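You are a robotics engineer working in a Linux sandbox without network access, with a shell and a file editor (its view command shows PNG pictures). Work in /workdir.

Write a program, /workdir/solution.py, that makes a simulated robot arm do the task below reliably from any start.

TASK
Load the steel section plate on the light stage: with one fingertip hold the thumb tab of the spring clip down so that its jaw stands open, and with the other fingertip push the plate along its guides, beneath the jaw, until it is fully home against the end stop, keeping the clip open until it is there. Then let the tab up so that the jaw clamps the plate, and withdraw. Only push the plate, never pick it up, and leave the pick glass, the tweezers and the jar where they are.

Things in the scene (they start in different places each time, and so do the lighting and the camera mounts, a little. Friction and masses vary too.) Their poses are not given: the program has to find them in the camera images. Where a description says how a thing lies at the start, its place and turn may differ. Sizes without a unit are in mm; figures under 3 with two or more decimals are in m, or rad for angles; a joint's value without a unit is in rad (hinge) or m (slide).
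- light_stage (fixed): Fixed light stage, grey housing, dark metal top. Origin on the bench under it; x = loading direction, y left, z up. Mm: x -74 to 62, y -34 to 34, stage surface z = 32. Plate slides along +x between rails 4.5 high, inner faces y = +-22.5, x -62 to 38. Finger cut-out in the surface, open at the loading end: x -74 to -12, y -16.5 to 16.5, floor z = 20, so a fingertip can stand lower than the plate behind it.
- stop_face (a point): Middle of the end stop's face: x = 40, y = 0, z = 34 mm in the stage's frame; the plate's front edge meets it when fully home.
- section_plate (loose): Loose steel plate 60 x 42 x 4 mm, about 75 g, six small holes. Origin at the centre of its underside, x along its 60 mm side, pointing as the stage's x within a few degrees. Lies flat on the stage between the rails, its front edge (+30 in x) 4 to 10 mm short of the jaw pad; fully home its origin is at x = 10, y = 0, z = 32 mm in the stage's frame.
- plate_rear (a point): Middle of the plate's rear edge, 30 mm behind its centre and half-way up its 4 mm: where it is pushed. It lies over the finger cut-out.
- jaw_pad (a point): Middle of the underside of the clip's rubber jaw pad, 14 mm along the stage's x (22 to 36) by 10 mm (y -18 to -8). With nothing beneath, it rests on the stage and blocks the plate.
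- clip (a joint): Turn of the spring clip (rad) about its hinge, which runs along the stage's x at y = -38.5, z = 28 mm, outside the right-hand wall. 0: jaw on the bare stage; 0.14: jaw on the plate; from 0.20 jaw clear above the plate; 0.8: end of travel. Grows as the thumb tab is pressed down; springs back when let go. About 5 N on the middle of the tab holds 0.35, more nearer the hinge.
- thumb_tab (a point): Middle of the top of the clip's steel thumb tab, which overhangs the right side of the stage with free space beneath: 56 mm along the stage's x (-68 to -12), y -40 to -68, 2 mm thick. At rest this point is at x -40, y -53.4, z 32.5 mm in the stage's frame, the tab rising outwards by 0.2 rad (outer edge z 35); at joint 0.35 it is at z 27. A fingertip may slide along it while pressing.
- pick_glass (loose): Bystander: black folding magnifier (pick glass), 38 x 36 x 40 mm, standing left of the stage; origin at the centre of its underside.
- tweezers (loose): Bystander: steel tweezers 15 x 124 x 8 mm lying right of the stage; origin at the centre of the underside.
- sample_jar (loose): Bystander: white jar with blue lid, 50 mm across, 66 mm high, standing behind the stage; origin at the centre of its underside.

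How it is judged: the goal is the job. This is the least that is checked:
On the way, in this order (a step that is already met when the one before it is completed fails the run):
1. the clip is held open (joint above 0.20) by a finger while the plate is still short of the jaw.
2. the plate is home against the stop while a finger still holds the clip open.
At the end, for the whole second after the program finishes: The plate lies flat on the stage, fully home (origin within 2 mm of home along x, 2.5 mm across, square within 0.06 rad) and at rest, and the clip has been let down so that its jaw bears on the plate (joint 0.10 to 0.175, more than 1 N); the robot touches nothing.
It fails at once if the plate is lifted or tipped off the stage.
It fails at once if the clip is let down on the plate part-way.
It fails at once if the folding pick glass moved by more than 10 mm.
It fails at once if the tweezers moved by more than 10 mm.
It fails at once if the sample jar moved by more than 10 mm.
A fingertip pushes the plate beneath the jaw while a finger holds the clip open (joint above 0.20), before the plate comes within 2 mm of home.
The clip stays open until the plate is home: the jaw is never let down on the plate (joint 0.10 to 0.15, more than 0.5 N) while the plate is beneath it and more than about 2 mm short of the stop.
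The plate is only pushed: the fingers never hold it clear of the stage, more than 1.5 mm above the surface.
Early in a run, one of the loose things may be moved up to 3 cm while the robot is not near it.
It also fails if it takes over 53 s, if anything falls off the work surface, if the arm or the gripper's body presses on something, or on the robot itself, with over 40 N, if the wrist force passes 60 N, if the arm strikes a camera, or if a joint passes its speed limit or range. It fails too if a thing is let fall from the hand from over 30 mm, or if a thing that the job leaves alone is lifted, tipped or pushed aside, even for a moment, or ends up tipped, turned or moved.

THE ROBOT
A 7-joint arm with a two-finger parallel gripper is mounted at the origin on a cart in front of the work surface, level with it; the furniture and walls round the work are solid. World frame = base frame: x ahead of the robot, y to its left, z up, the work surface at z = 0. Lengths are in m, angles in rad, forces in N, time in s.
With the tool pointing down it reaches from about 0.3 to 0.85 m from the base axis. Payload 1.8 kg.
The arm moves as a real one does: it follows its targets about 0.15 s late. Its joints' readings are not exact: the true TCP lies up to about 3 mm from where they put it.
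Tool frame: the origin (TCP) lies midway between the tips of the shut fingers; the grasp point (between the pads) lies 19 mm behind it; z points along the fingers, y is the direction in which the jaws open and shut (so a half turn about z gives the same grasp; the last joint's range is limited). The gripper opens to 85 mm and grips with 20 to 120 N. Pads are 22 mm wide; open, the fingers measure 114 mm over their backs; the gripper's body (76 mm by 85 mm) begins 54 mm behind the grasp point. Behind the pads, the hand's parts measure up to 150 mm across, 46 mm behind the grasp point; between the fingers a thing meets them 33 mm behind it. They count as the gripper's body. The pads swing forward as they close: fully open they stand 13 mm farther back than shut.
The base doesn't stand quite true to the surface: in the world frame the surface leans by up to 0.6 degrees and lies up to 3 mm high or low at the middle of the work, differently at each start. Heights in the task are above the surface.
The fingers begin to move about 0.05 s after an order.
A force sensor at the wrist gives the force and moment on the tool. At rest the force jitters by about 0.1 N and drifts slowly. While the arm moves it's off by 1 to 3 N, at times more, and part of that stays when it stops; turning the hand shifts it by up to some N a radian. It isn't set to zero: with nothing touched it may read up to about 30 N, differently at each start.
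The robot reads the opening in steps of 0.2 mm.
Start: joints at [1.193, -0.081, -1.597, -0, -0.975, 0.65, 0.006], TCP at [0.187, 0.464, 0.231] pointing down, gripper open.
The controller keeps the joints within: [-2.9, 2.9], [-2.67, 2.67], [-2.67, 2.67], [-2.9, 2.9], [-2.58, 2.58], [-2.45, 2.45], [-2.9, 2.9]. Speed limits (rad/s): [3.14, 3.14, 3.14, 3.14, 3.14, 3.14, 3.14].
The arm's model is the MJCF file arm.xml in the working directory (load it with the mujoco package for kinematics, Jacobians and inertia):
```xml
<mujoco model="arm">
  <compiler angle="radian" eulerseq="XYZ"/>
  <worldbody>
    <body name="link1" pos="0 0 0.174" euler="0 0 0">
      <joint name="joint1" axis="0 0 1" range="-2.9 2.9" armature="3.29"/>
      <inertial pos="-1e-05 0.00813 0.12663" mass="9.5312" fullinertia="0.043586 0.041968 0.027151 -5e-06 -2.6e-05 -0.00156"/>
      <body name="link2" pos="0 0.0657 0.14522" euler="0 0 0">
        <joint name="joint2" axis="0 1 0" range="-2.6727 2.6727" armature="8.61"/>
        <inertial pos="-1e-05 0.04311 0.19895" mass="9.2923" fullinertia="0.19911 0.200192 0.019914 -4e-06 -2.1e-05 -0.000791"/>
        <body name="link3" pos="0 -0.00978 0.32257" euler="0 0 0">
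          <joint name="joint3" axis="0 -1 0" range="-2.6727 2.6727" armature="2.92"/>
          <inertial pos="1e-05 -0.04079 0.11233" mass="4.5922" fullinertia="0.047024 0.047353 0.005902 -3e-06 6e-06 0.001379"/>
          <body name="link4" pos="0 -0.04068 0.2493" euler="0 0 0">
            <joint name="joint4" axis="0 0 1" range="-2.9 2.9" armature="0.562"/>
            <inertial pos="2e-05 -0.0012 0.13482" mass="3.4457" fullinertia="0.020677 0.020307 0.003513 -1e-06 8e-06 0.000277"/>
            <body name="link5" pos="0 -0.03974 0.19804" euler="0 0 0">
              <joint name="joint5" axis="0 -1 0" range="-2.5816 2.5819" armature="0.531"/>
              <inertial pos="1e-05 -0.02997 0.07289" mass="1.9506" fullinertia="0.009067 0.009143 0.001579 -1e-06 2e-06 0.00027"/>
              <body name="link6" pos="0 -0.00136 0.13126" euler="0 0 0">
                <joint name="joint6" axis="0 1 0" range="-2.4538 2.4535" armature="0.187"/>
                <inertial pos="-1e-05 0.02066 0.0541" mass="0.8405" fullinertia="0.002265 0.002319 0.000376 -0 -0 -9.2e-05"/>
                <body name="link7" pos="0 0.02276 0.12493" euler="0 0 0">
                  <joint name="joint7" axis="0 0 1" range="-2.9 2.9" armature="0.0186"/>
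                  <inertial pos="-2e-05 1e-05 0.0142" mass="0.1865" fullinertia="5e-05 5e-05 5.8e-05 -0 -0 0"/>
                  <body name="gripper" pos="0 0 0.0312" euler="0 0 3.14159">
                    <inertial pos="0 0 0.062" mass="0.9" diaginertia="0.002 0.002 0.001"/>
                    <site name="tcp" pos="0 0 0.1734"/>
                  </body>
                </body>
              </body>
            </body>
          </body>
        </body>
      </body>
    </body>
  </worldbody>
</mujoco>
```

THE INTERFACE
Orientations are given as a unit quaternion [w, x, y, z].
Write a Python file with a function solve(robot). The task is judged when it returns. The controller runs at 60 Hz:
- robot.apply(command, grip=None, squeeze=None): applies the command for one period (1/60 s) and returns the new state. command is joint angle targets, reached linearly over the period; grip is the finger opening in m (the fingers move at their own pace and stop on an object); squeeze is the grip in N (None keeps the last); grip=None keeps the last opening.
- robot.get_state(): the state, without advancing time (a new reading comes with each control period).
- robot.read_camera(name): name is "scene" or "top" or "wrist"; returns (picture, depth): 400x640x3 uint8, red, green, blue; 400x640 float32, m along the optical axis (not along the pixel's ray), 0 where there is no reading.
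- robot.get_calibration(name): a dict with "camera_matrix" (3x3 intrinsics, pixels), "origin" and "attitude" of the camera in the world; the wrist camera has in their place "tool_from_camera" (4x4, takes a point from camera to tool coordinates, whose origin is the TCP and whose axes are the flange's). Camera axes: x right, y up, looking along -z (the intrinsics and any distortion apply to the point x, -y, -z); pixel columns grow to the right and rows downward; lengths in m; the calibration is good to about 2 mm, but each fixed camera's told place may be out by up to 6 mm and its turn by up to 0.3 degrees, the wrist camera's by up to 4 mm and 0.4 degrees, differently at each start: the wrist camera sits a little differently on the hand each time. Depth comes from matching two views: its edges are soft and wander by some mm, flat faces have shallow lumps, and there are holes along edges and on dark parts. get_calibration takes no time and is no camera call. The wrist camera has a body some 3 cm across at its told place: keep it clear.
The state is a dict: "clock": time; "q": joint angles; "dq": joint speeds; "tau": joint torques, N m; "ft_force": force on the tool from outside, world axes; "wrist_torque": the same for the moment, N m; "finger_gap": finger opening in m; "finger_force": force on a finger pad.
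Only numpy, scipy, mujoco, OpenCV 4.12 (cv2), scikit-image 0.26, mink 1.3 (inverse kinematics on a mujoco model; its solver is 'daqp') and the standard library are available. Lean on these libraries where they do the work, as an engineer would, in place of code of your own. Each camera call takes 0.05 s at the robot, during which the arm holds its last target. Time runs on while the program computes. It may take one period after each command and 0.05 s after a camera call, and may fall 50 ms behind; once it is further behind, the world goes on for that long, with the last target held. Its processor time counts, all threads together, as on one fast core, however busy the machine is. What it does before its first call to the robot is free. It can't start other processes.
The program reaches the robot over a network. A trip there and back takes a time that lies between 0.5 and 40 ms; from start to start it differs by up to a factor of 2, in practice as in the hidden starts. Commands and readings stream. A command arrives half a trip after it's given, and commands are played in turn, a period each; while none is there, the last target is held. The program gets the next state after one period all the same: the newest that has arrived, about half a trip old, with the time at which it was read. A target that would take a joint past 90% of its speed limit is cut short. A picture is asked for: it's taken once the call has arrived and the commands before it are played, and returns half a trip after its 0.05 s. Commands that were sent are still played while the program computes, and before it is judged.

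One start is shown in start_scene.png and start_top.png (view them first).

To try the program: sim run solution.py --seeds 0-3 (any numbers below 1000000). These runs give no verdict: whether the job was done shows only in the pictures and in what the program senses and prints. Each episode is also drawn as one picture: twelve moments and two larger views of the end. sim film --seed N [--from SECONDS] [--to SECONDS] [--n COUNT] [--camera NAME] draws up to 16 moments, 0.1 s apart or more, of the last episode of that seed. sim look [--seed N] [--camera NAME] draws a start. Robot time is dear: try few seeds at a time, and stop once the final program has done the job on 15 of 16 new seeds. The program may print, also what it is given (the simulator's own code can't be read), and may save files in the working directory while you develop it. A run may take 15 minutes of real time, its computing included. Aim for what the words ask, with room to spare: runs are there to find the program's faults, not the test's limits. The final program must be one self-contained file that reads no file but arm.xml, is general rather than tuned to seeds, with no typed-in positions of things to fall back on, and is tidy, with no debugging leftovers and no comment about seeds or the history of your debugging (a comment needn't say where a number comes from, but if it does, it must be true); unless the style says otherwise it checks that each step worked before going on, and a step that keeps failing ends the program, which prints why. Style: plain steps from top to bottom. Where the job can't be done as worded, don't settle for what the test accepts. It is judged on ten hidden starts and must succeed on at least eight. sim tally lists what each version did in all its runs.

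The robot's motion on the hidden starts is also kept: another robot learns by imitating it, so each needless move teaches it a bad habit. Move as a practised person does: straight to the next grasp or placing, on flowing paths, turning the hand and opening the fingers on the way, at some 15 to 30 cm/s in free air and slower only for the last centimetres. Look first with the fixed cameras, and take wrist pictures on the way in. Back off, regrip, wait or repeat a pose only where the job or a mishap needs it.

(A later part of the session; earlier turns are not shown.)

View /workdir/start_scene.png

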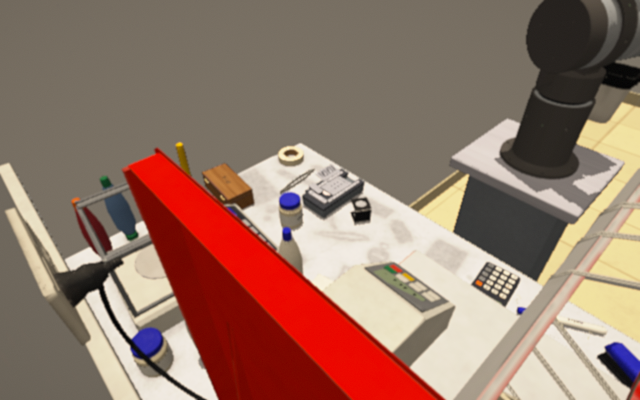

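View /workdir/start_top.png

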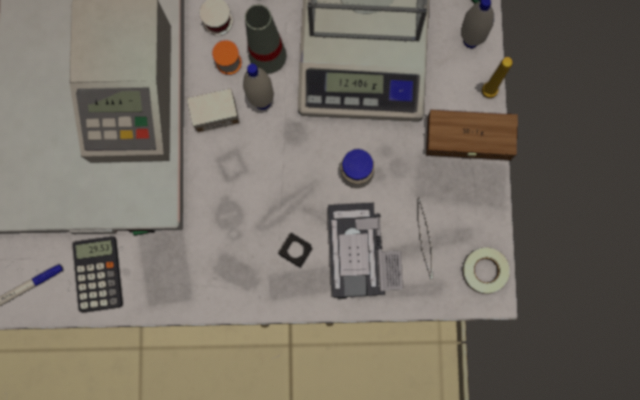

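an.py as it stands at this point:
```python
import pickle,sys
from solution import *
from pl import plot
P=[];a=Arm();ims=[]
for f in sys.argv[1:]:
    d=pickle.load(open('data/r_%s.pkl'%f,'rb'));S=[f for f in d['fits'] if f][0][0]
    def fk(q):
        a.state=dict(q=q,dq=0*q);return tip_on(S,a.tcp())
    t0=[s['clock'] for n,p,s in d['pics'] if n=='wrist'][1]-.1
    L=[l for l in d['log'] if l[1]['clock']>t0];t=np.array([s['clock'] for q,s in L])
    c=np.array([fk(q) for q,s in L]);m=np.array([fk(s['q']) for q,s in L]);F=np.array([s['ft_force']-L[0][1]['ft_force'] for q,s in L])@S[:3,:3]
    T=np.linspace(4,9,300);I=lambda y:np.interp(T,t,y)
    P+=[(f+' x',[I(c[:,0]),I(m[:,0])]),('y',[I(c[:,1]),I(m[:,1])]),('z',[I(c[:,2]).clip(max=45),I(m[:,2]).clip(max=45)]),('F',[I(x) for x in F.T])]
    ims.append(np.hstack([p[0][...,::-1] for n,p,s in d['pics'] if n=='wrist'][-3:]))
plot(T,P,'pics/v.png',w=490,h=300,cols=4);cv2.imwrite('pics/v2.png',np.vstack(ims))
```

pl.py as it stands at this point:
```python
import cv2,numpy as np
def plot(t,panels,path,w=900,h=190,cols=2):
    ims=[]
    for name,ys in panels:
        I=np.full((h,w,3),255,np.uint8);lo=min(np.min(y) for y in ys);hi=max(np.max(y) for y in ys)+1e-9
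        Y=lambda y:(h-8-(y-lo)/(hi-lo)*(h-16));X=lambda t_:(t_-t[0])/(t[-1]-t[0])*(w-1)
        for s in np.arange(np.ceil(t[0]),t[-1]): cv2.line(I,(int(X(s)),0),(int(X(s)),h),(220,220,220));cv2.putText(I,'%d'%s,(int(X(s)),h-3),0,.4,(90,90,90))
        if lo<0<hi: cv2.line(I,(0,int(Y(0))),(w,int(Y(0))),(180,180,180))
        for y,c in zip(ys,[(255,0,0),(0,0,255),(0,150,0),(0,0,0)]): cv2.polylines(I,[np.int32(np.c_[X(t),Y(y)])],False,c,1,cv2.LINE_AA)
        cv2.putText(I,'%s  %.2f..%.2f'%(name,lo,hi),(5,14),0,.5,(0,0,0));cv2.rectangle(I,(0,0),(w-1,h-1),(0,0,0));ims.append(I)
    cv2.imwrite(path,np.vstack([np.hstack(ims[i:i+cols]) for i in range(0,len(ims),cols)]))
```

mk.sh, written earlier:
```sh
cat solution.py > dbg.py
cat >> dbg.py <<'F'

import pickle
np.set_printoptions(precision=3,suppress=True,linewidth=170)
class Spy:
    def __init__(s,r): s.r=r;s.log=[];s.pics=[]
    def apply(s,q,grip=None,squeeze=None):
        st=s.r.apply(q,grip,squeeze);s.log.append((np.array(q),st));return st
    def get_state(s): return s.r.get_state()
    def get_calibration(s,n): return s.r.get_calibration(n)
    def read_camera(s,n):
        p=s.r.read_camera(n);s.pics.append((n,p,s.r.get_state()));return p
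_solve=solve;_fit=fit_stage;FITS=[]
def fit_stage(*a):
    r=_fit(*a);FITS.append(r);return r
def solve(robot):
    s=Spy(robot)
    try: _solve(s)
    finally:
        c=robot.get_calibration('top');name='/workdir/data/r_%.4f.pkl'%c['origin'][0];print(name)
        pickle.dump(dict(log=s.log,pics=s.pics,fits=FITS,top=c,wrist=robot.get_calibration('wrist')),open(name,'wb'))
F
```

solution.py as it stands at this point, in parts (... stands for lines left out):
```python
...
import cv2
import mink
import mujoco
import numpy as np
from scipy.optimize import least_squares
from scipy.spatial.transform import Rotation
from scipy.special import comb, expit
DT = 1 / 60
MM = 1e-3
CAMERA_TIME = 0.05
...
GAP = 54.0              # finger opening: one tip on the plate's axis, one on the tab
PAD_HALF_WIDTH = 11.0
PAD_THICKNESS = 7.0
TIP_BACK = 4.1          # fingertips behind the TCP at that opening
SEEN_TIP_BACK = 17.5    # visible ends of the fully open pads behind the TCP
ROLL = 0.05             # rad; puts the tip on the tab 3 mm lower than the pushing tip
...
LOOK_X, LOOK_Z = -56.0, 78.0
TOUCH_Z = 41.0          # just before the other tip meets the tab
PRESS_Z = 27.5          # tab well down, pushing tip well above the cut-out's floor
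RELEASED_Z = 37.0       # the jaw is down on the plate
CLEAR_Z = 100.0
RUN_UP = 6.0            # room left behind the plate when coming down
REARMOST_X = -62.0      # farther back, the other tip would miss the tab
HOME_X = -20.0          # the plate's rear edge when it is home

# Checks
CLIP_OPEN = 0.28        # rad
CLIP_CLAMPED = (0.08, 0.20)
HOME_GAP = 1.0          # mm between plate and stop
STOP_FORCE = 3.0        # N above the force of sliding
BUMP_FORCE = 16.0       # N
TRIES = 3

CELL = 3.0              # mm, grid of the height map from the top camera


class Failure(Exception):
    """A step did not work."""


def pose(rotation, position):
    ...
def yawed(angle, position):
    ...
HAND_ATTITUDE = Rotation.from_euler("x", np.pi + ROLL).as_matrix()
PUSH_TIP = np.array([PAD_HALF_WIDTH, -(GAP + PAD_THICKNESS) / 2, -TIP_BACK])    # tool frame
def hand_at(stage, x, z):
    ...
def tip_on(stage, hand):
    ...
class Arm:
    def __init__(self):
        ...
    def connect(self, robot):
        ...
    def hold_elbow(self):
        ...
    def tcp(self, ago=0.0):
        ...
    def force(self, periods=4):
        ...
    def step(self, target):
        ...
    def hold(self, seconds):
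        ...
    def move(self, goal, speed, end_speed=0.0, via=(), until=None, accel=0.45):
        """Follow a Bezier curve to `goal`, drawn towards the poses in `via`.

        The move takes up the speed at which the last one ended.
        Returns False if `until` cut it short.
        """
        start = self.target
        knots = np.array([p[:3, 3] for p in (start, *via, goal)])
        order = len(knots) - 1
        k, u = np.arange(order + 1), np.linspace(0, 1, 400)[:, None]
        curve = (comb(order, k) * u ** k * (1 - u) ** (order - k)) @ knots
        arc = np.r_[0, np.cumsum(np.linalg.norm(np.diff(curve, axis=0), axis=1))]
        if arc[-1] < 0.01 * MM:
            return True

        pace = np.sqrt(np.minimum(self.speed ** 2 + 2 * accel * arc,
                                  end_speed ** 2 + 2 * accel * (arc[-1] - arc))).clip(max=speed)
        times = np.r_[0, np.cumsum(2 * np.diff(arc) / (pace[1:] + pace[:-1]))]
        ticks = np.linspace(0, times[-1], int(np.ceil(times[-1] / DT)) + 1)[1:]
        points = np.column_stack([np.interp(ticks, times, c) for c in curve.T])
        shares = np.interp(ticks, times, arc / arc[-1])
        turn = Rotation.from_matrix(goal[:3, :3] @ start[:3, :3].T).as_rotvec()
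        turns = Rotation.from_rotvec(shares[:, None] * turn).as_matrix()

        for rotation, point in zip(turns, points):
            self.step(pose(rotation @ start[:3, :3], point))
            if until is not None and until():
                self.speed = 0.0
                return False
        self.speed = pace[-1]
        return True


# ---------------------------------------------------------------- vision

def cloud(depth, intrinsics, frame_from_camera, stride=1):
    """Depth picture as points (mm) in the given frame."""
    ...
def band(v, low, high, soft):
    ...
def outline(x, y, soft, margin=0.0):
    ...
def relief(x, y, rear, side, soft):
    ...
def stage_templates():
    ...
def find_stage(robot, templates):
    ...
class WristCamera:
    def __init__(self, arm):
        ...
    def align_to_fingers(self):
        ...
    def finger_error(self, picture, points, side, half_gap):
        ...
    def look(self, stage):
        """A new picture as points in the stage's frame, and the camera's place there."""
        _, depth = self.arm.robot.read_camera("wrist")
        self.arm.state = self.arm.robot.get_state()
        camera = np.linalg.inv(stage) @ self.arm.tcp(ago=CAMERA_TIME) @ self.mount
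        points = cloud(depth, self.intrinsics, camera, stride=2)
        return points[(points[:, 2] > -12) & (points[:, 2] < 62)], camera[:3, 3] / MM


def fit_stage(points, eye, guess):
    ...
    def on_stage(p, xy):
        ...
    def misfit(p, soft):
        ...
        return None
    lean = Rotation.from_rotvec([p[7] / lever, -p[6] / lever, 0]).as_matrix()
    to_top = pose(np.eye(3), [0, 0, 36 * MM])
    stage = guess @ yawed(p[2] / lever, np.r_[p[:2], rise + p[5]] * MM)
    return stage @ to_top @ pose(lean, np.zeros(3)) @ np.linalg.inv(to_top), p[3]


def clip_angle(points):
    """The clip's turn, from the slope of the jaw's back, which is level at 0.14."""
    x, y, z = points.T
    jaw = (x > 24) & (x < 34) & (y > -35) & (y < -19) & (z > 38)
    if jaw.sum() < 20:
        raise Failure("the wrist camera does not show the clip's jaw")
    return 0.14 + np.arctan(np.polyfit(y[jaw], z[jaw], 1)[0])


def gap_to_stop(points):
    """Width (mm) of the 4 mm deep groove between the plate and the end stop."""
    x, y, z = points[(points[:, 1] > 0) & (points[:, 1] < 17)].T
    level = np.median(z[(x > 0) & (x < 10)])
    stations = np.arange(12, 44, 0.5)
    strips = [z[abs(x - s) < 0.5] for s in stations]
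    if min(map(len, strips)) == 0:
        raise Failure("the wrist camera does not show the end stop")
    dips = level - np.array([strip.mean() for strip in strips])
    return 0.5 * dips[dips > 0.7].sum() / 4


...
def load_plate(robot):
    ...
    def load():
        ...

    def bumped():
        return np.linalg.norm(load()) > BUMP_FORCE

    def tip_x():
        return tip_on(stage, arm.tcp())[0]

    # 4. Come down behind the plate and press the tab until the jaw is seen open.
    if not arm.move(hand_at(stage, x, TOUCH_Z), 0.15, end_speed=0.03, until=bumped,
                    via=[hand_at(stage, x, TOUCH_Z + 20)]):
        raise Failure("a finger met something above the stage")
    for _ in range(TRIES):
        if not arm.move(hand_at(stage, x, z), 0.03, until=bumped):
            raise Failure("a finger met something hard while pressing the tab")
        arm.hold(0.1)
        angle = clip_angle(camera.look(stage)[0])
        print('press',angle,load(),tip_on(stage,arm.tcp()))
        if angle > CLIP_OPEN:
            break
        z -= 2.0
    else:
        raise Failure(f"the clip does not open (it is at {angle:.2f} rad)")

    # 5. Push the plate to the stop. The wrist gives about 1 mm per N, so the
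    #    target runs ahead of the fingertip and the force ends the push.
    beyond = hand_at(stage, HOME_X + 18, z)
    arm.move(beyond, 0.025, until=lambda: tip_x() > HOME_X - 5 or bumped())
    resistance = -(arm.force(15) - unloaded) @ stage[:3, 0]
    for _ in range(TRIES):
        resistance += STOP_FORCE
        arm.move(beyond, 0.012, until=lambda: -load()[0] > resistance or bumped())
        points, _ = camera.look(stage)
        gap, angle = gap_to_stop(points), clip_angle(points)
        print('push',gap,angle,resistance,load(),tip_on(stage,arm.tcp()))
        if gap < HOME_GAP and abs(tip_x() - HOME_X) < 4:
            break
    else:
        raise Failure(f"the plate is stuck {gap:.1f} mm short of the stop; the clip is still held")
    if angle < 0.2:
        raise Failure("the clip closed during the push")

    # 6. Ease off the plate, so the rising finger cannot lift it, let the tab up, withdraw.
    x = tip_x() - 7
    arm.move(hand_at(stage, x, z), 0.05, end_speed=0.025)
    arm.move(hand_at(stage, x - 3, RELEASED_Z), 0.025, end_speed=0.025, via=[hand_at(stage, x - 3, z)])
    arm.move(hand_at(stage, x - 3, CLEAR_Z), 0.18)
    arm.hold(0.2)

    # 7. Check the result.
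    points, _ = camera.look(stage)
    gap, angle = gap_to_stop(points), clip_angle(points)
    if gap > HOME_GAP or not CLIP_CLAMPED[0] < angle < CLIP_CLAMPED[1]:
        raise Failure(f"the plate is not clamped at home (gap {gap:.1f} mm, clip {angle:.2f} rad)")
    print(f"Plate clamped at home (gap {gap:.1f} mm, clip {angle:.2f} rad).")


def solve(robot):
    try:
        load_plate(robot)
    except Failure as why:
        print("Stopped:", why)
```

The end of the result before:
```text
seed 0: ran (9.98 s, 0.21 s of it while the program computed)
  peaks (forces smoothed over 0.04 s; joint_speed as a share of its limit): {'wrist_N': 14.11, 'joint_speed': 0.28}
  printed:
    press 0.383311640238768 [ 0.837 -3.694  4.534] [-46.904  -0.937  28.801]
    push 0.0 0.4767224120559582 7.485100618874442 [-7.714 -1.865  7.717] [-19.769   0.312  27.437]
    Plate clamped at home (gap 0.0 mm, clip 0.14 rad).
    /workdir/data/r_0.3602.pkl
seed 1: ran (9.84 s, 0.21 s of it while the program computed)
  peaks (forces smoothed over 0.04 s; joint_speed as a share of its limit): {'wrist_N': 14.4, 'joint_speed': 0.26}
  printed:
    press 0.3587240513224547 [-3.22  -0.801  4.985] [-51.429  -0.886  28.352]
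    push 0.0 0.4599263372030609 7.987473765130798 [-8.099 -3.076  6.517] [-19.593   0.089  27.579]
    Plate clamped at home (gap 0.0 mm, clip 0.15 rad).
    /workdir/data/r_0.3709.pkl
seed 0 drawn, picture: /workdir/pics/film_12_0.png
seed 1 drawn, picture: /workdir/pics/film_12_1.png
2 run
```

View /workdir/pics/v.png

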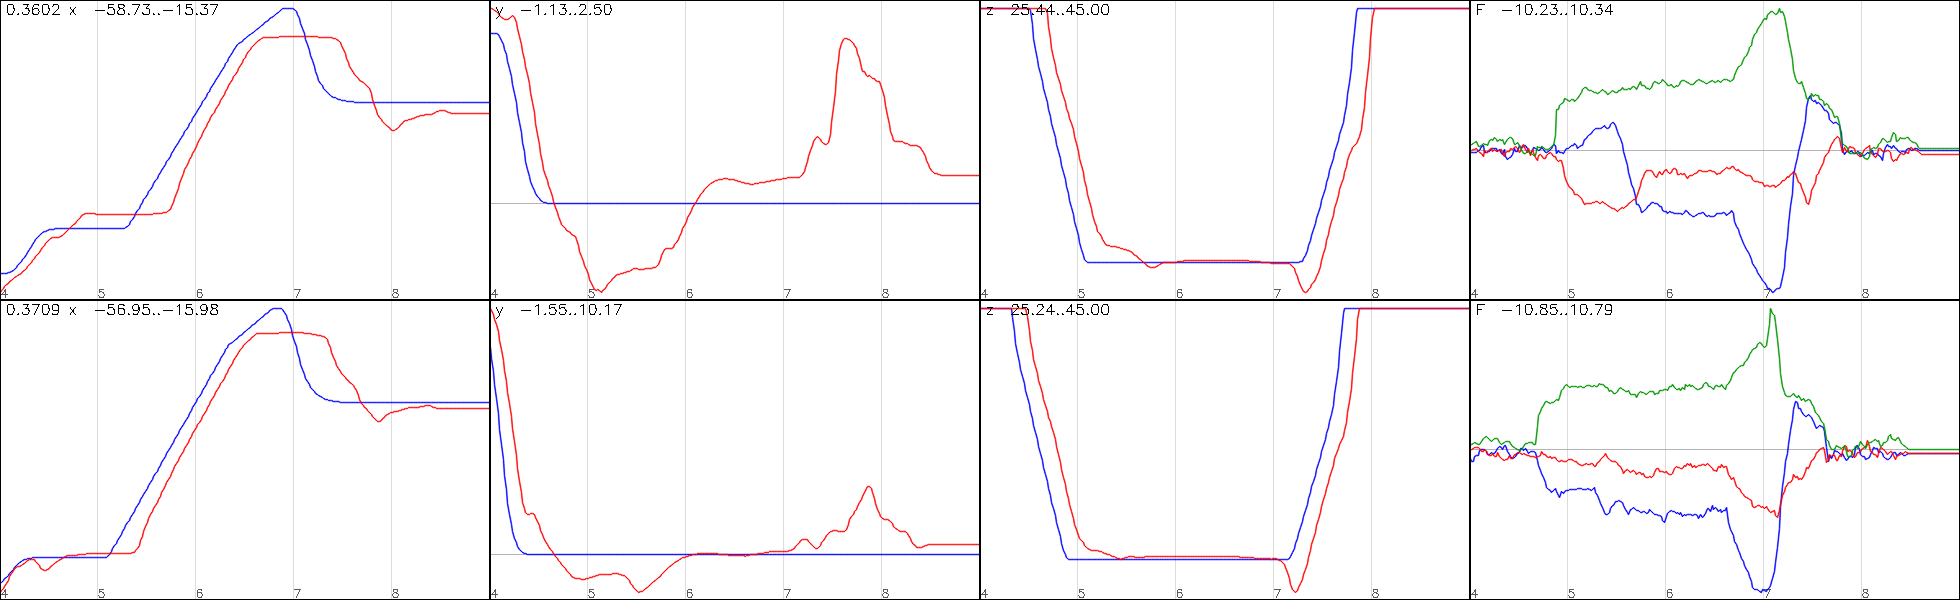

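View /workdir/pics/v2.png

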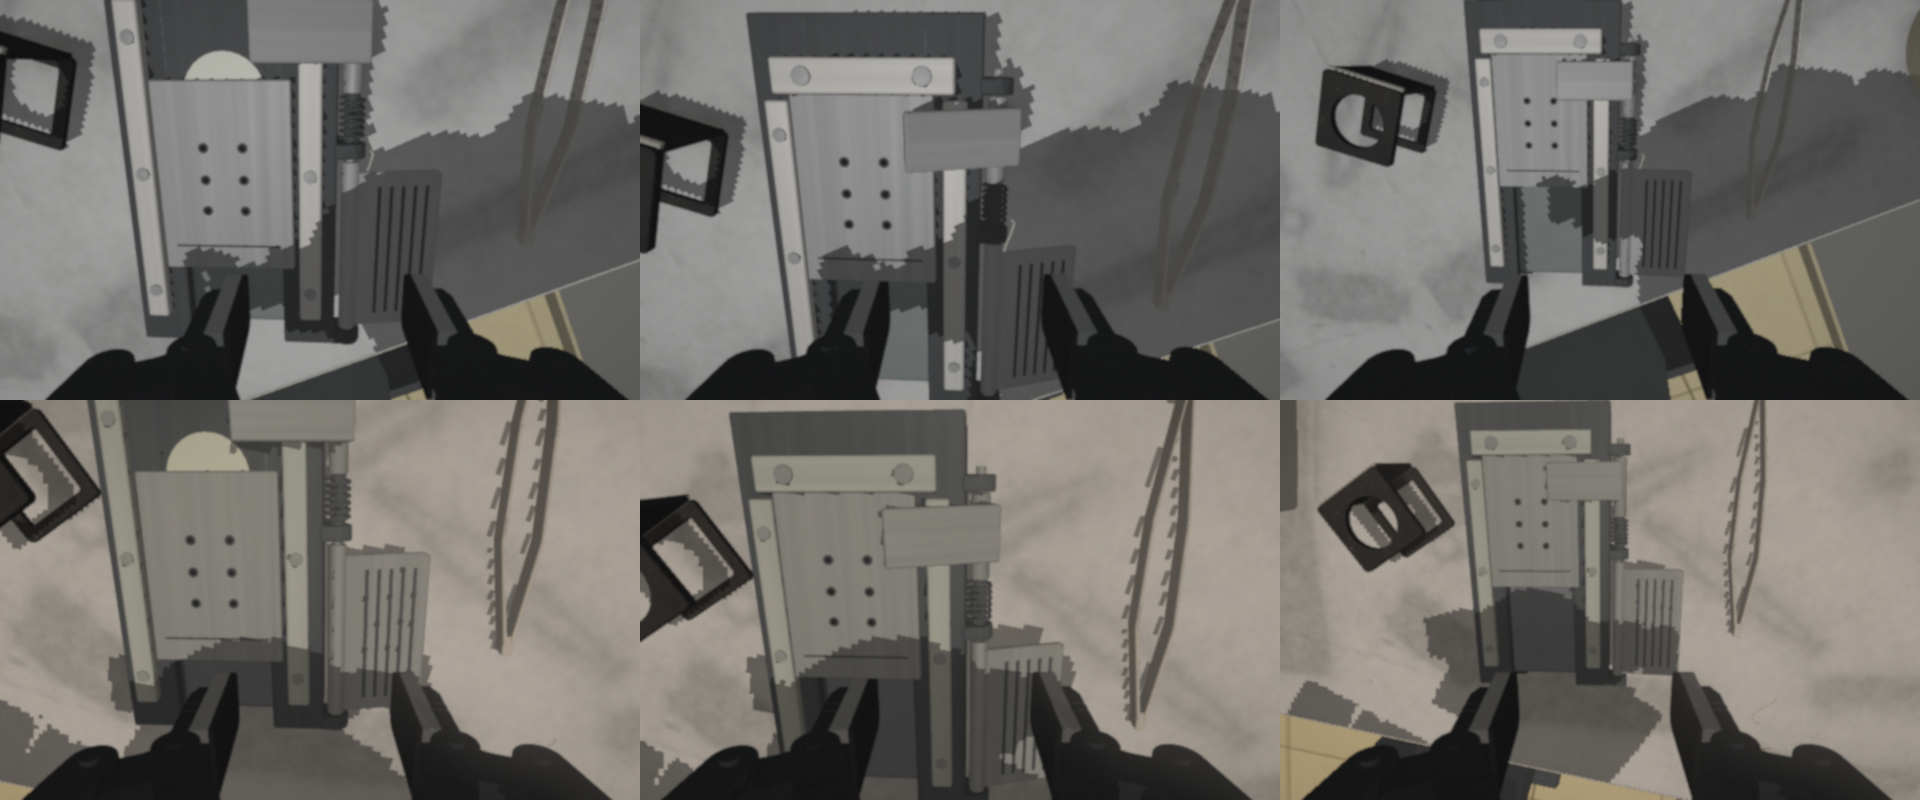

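```bash
cd /workdir; python - <<'E'
s=open('solution.py').read()
def rep(a,b):
    global s
    assert s.count(a)==1,a
    s=s.replace(a,b)
rep('''        for rotation, point in zip(turns, points):
            self.step(pose(rotation @ start[:3, :3], point))
            if until is not None and until():
                self.speed = 0.0
                return False
        self.speed = pace[-1]
        return True
''','''        for rotation, point, self.speed in zip(turns, points, np.interp(ticks, times, pace)):
            self.step(pose(rotation @ start[:3, :3], point))
            if until is not None and until():
                return False
        return True
''')
rep('''        for rotation, point, self.speed in zip(turns, points, np.interp(ticks, times, pace)):
''','''        for rotation, point, now in zip(turns, points, np.interp(ticks, times, pace)):
            self.speed = now
''')
a=s.index('def clip_angle');b=s.index('def gap_to_stop')
s=s[:a]+'''def clip_angle(points, part):
    """The clip's turn, from the slope of one of its flat parts."""
    low, high, level_at = part
    face = points[np.all((points > low) & (points < high), axis=1)]
    if len(face) < 20:
        raise Failure("the wrist camera does not show the clip")
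    return level_at + np.arctan(np.polyfit(face[:, 1], face[:, 2], 1)[0])


'''+s[b:]
rep('''CELL = 3.0 ''','''# Flat parts of the clip: corners of a box round each (mm), and the turn at which it is level
JAW = ((24, -35, 38), (34, -19, 62), 0.14)
TAB = ((-24, -60, 12), (-15, -45, 40), 0.20)

CELL = 3.0 ''')
rep('BUMP_FORCE = 16.0','BUMP_FORCE = 20.0')
rep("angle = clip_angle(camera.look(stage)[0])","angle = clip_angle(camera.look(stage)[0], TAB)")
s=s.replace("clip_angle(points)","clip_angle(points, JAW)")
rep("until the jaw is seen open","until the clip is seen open")
rep("        print('press',angle,load(),tip_on(stage,arm.tcp()))\n","")
rep("        print('push',gap,angle,resistance,load(),tip_on(stage,arm.tcp()))\n","")
a=s.index('    x = tip_x() - 7');b=s.index('    arm.hold(0.2)')
s=s[:a]+'''    stopped_at = tip_x()
    arm.speed = 0.0
    if arm.move(hand_at(stage, stopped_at - 20, z), 0.03, until=lambda: tip_x() < stopped_at - 0.5):
        raise Failure("the finger does not come away from the plate; the clip is still held")
    x = tip_on(stage, arm.target)[0] - 2
    arm.move(hand_at(stage, x, RELEASED_Z), 0.03, end_speed=0.03, via=[hand_at(stage, x, z)])
    arm.move(hand_at(stage, x, CLEAR_Z), 0.18)
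'''+s[b:]
rep("    arm.speed = 0.0\n    if arm.move","    if arm.move")
rep('''        self.arm.state = self.arm.robot.get_state()
''','''        self.arm.state, self.arm.speed = self.arm.robot.get_state(), 0.0
''')
open('solution.py','w').write(s)
m=open('mk.sh').read()
m=m.replace("def solve(robot):","""_ca=clip_angle;_gs=gap_to_stop
def clip_angle(p,part):
    r=_ca(p,part);print('angle %.3f'%r,end=' | ');return r
def gap_to_stop(p):
    r=_gs(p);print('gap %.2f'%r,end=' | ');return r
def solve(robot):""").replace("FITS.append(r);","FITS.append(r);print(r and (r[0][:3,3],'yaw %.0f rear %.1f'%(np.degrees(np.arctan2(r[0][1,0],r[0][0,0])),r[1])));")
open('mk.sh','w').write(m)
E
sh mk.sh; python - <<'E'
s=open('/workdir/dbg.py').read()
s=s.replace('''    beyond = hand_at(stage, HOME_X + 18, z)
''','''    beyond = hand_at(stage, HOME_X + 18, z)
    for xx in (-25,-23.5,-22.5,-21.7,-21):
        arm.move(hand_at(stage,xx,z),.012);arm.hold(.5);P,_=camera.look(stage);gap_to_stop(P);clip_angle(P,JAW);print('tip',tip_x())
''')
open('/workdir/gaptest.py','w').write(s)
E
sim run gaptest.py --seeds 2; sim run dbg.py --seeds 3-6
```

```text
seed 2: ran (14.37 s, 0.3 s of it while the program computed)
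  peaks (forces smoothed over 0.04 s; joint_speed as a share of its limit): {'wrist_N': 13.7, 'joint_speed': 0.27}
  printed:
    (array([ 0.518, -0.163, -0.001]), 'yaw -22 rear -44.5')
    angle 0.321 | gap 4.10 | angle 0.430 | tip -24.88791465126544
    gap 2.58 | angle 0.443 | tip -23.211837986426104
    gap 1.51 | angle 0.435 | tip -22.557369835815567
    gap 1.43 | angle 0.436 | tip -22.544390725203275
    gap 0.00 | angle 0.436 | tip -21.120563966192506
    gap 0.00 | angle 0.438 | gap 0.00 | angle 0.146 | Plate clamped at home (gap 0.0 mm, clip 0.15 rad).
    /workdir/data/r_0.3436.pkl
seed 2 drawn, picture: /workdir/pics/film_13_2.png
1 run
seed 3: ran (10.64 s, 0.23 s of it while the program computed)
  peaks (forces smoothed over 0.04 s; joint_speed as a share of its limit): {'wrist_N': 16.23, 'joint_speed': 0.28}
  printed:
    (array([ 0.528, -0.224, -0.004]), 'yaw -3 rear -47.2')
    angle 0.371 | gap 0.00 | angle 0.568 | gap 0.00 | angle 0.137 | Plate clamped at home (gap 0.0 mm, clip 0.14 rad).
    /workdir/data/r_0.3477.pkl
seed 4: ran (10.57 s, 0.23 s of it while the program computed)
  peaks (forces smoothed over 0.04 s; joint_speed as a share of its limit): {'wrist_N': 15.38, 'joint_speed': 0.29}
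  printed:
    (array([ 0.515, -0.269,  0.003]), 'yaw -6 rear -45.7')
    angle 0.316 | gap 0.00 | angle 0.511 | gap 0.00 | angle 0.145 | Plate clamped at home (gap 0.0 mm, clip 0.14 rad).
    /workdir/data/r_0.3699.pkl
seed 5: ran (10.13 s, 0.23 s of it while the program computed)
  peaks (forces smoothed over 0.04 s; joint_speed as a share of its limit): {'wrist_N': 14.59, 'joint_speed': 0.29}
  printed:
    (array([ 0.483, -0.18 , -0.002]), 'yaw -15 rear -47.9')
    angle 0.373 | gap 0.00 | angle 0.482 | gap 0.00 | angle 0.130 | Plate clamped at home (gap 0.0 mm, clip 0.13 rad).
    /workdir/data/r_0.3366.pkl
seed 6: ran (10.32 s, 0.23 s of it while the program computed)
  peaks (forces smoothed over 0.04 s; joint_speed as a share of its limit): {'wrist_N': 15.0, 'joint_speed': 0.29}
  printed:
    (array([ 0.493, -0.222,  0.002]), 'yaw -11 rear -42.5')
    angle 0.346 | gap 0.00 | angle 0.539 | gap 0.00 | angle 0.139 | Plate clamped at home (gap 0.0 mm, clip 0.14 rad).
    /workdir/data/r_0.3540.pkl
seed 3 drawn, picture: /workdir/pics/film_17_3.png
seed 4 drawn, picture: /workdir/pics/film_17_4.png
seed 5 drawn, picture: /workdir/pics/film_17_5.png
seed 6 drawn, picture: /workdir/pics/film_17_6.png
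4 run
```

```bash
cd /workdir; python an.py 0.3477 0.3699 0.3366 0.3540; sim film --seed 3 --from 6.3 --to 8.7 --n 16 --camera wrist
```

View /workdir/pics/v.png

View /workdir/pics/film_17_4.png

```text
picture: /workdir/pics/part_0_3.png
```

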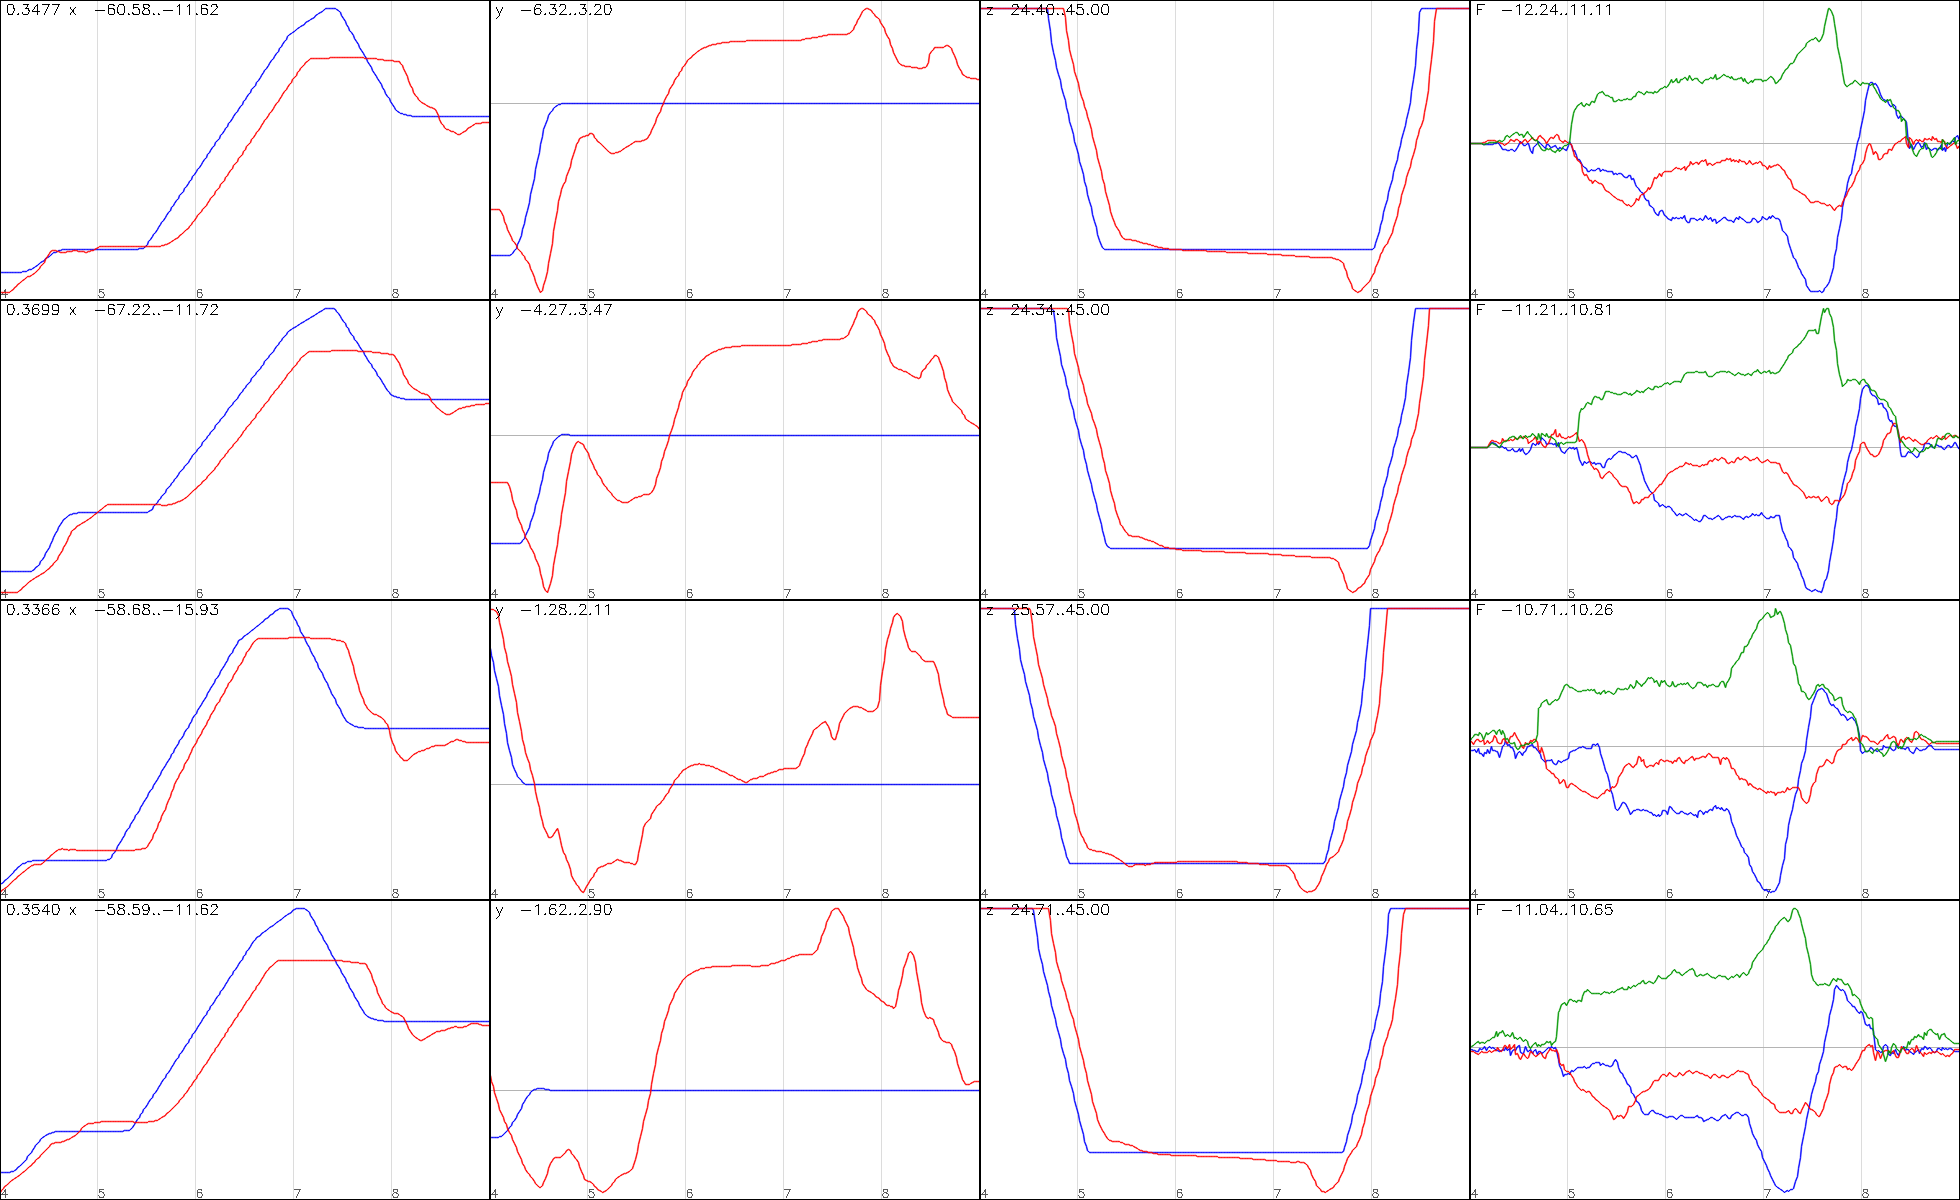

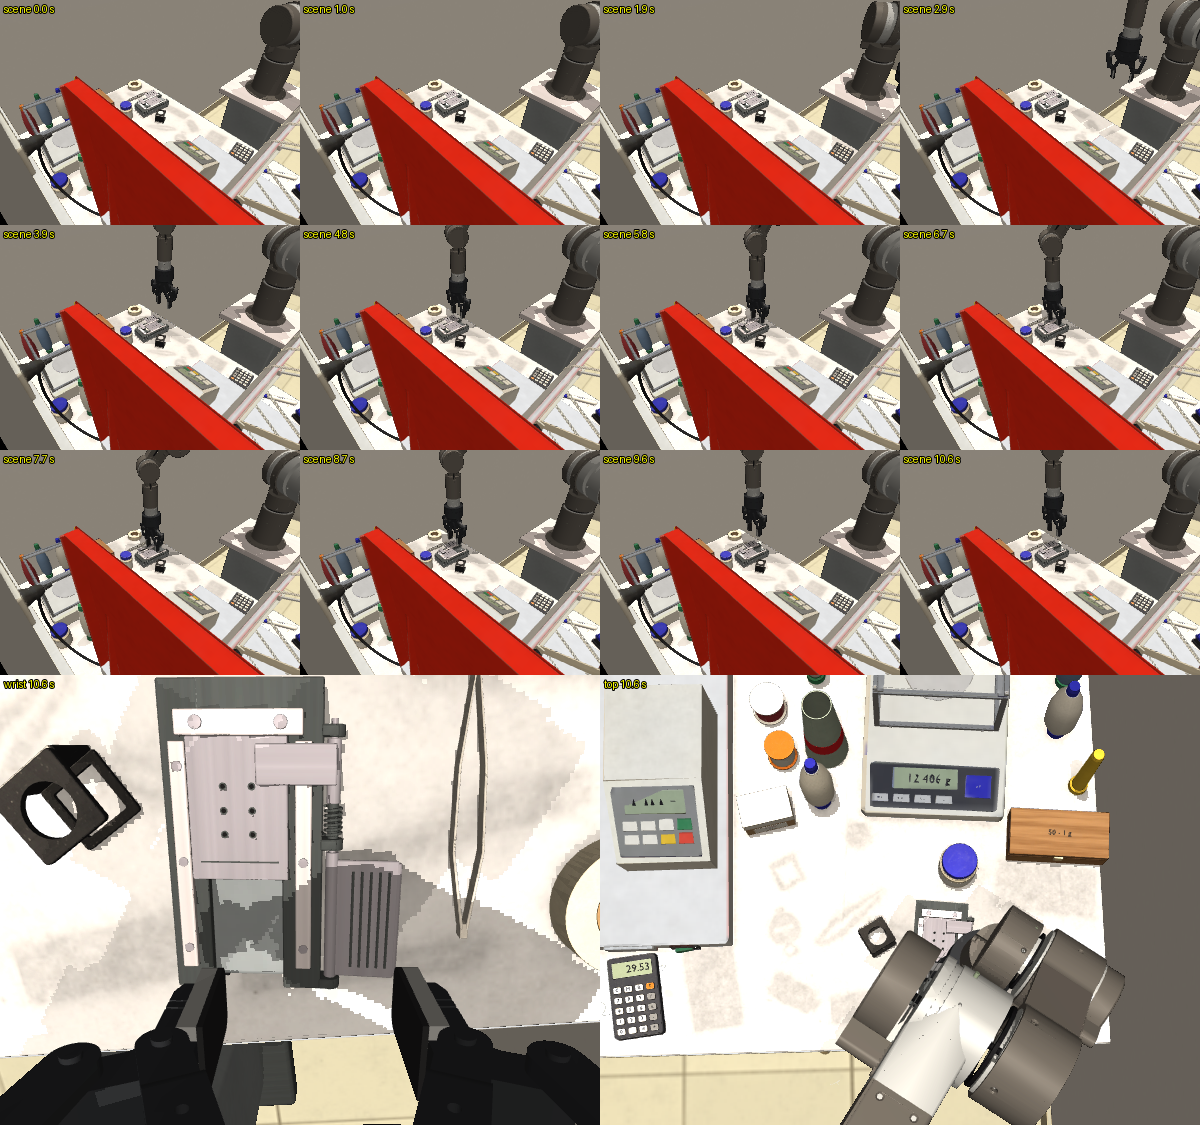

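```bash
cd /workdir; cat > an2.py <<'E'
import pickle,sys
from solution import *
from pl import plot
P=[];a=Arm()
for f in sys.argv[1:]:
    d=pickle.load(open('data/r_%s.pkl'%f,'rb'));S=[f for f in d['fits'] if f][0][0]
    def fk(q):
        a.state=dict(q=q,dq=0*q);return tip_on(S,a.tcp())
    w=[s['clock'] for n,p,s in d['pics'] if n=='wrist']
    L=[l for l in d['log'] if l[1]['clock']>w[1]];t=np.array([s['clock'] for q,s in L])
    m=np.array([fk(s['q']) for q,s in L]);F=np.array([s['ft_force'] for q,s in L])@S[:3,:3];M=np.array([s['wrist_torque'] for q,s in L])@S[:3,:3]
    F-=F[-10:].mean(0);M-=M[-10:].mean(0)
    left=F[:,0]/2-M[:,2]/.058
    k=(t>w[-2]-1.2)&(t<w[-2]+1.2)
    P+=[(f+' Fx plate finger(b) tab finger(r)',[left[k],(F[:,0]-left)[k]]),('z',[m[k,2].clip(max=34)]),('x',[m[k,0].clip(min=-24)])]
plot(t[k],P,'pics/v.png',w=600,h=260,cols=3)
E
python an2.py 0.3477 0.3699 0.3366 0.3540
```

View /workdir/pics/v.png

View /workdir/pics/part_0_3.png

```text
Traceback (most recent call last):
  File "/workdir/an2.py", line 16, in <module>
    plot(t[k],P,'pics/v.png',w=600,h=260,cols=3)
    ~~~~^^^^^^^^^^^^^^^^^^^^^^^^^^^^^^^^^^^^^^^^
  File "/workdir/pl.py", line 9, in plot
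    for y,c in zip(ys,[(255,0,0),(0,0,255),(0,150,0),(0,0,0)]): cv2.polylines(I,[np.int32(np.c_[X(t),Y(y)])],False,c,1,cv2.LINE_AA)
                                                                                          ~~~~~^^^^^^^^^^^
ValueError: all the input array dimensions except for the concatenation axis must match exactly, but along dimension 0, the array at index 0 has size 140 and the array at index 1 has size 139
```

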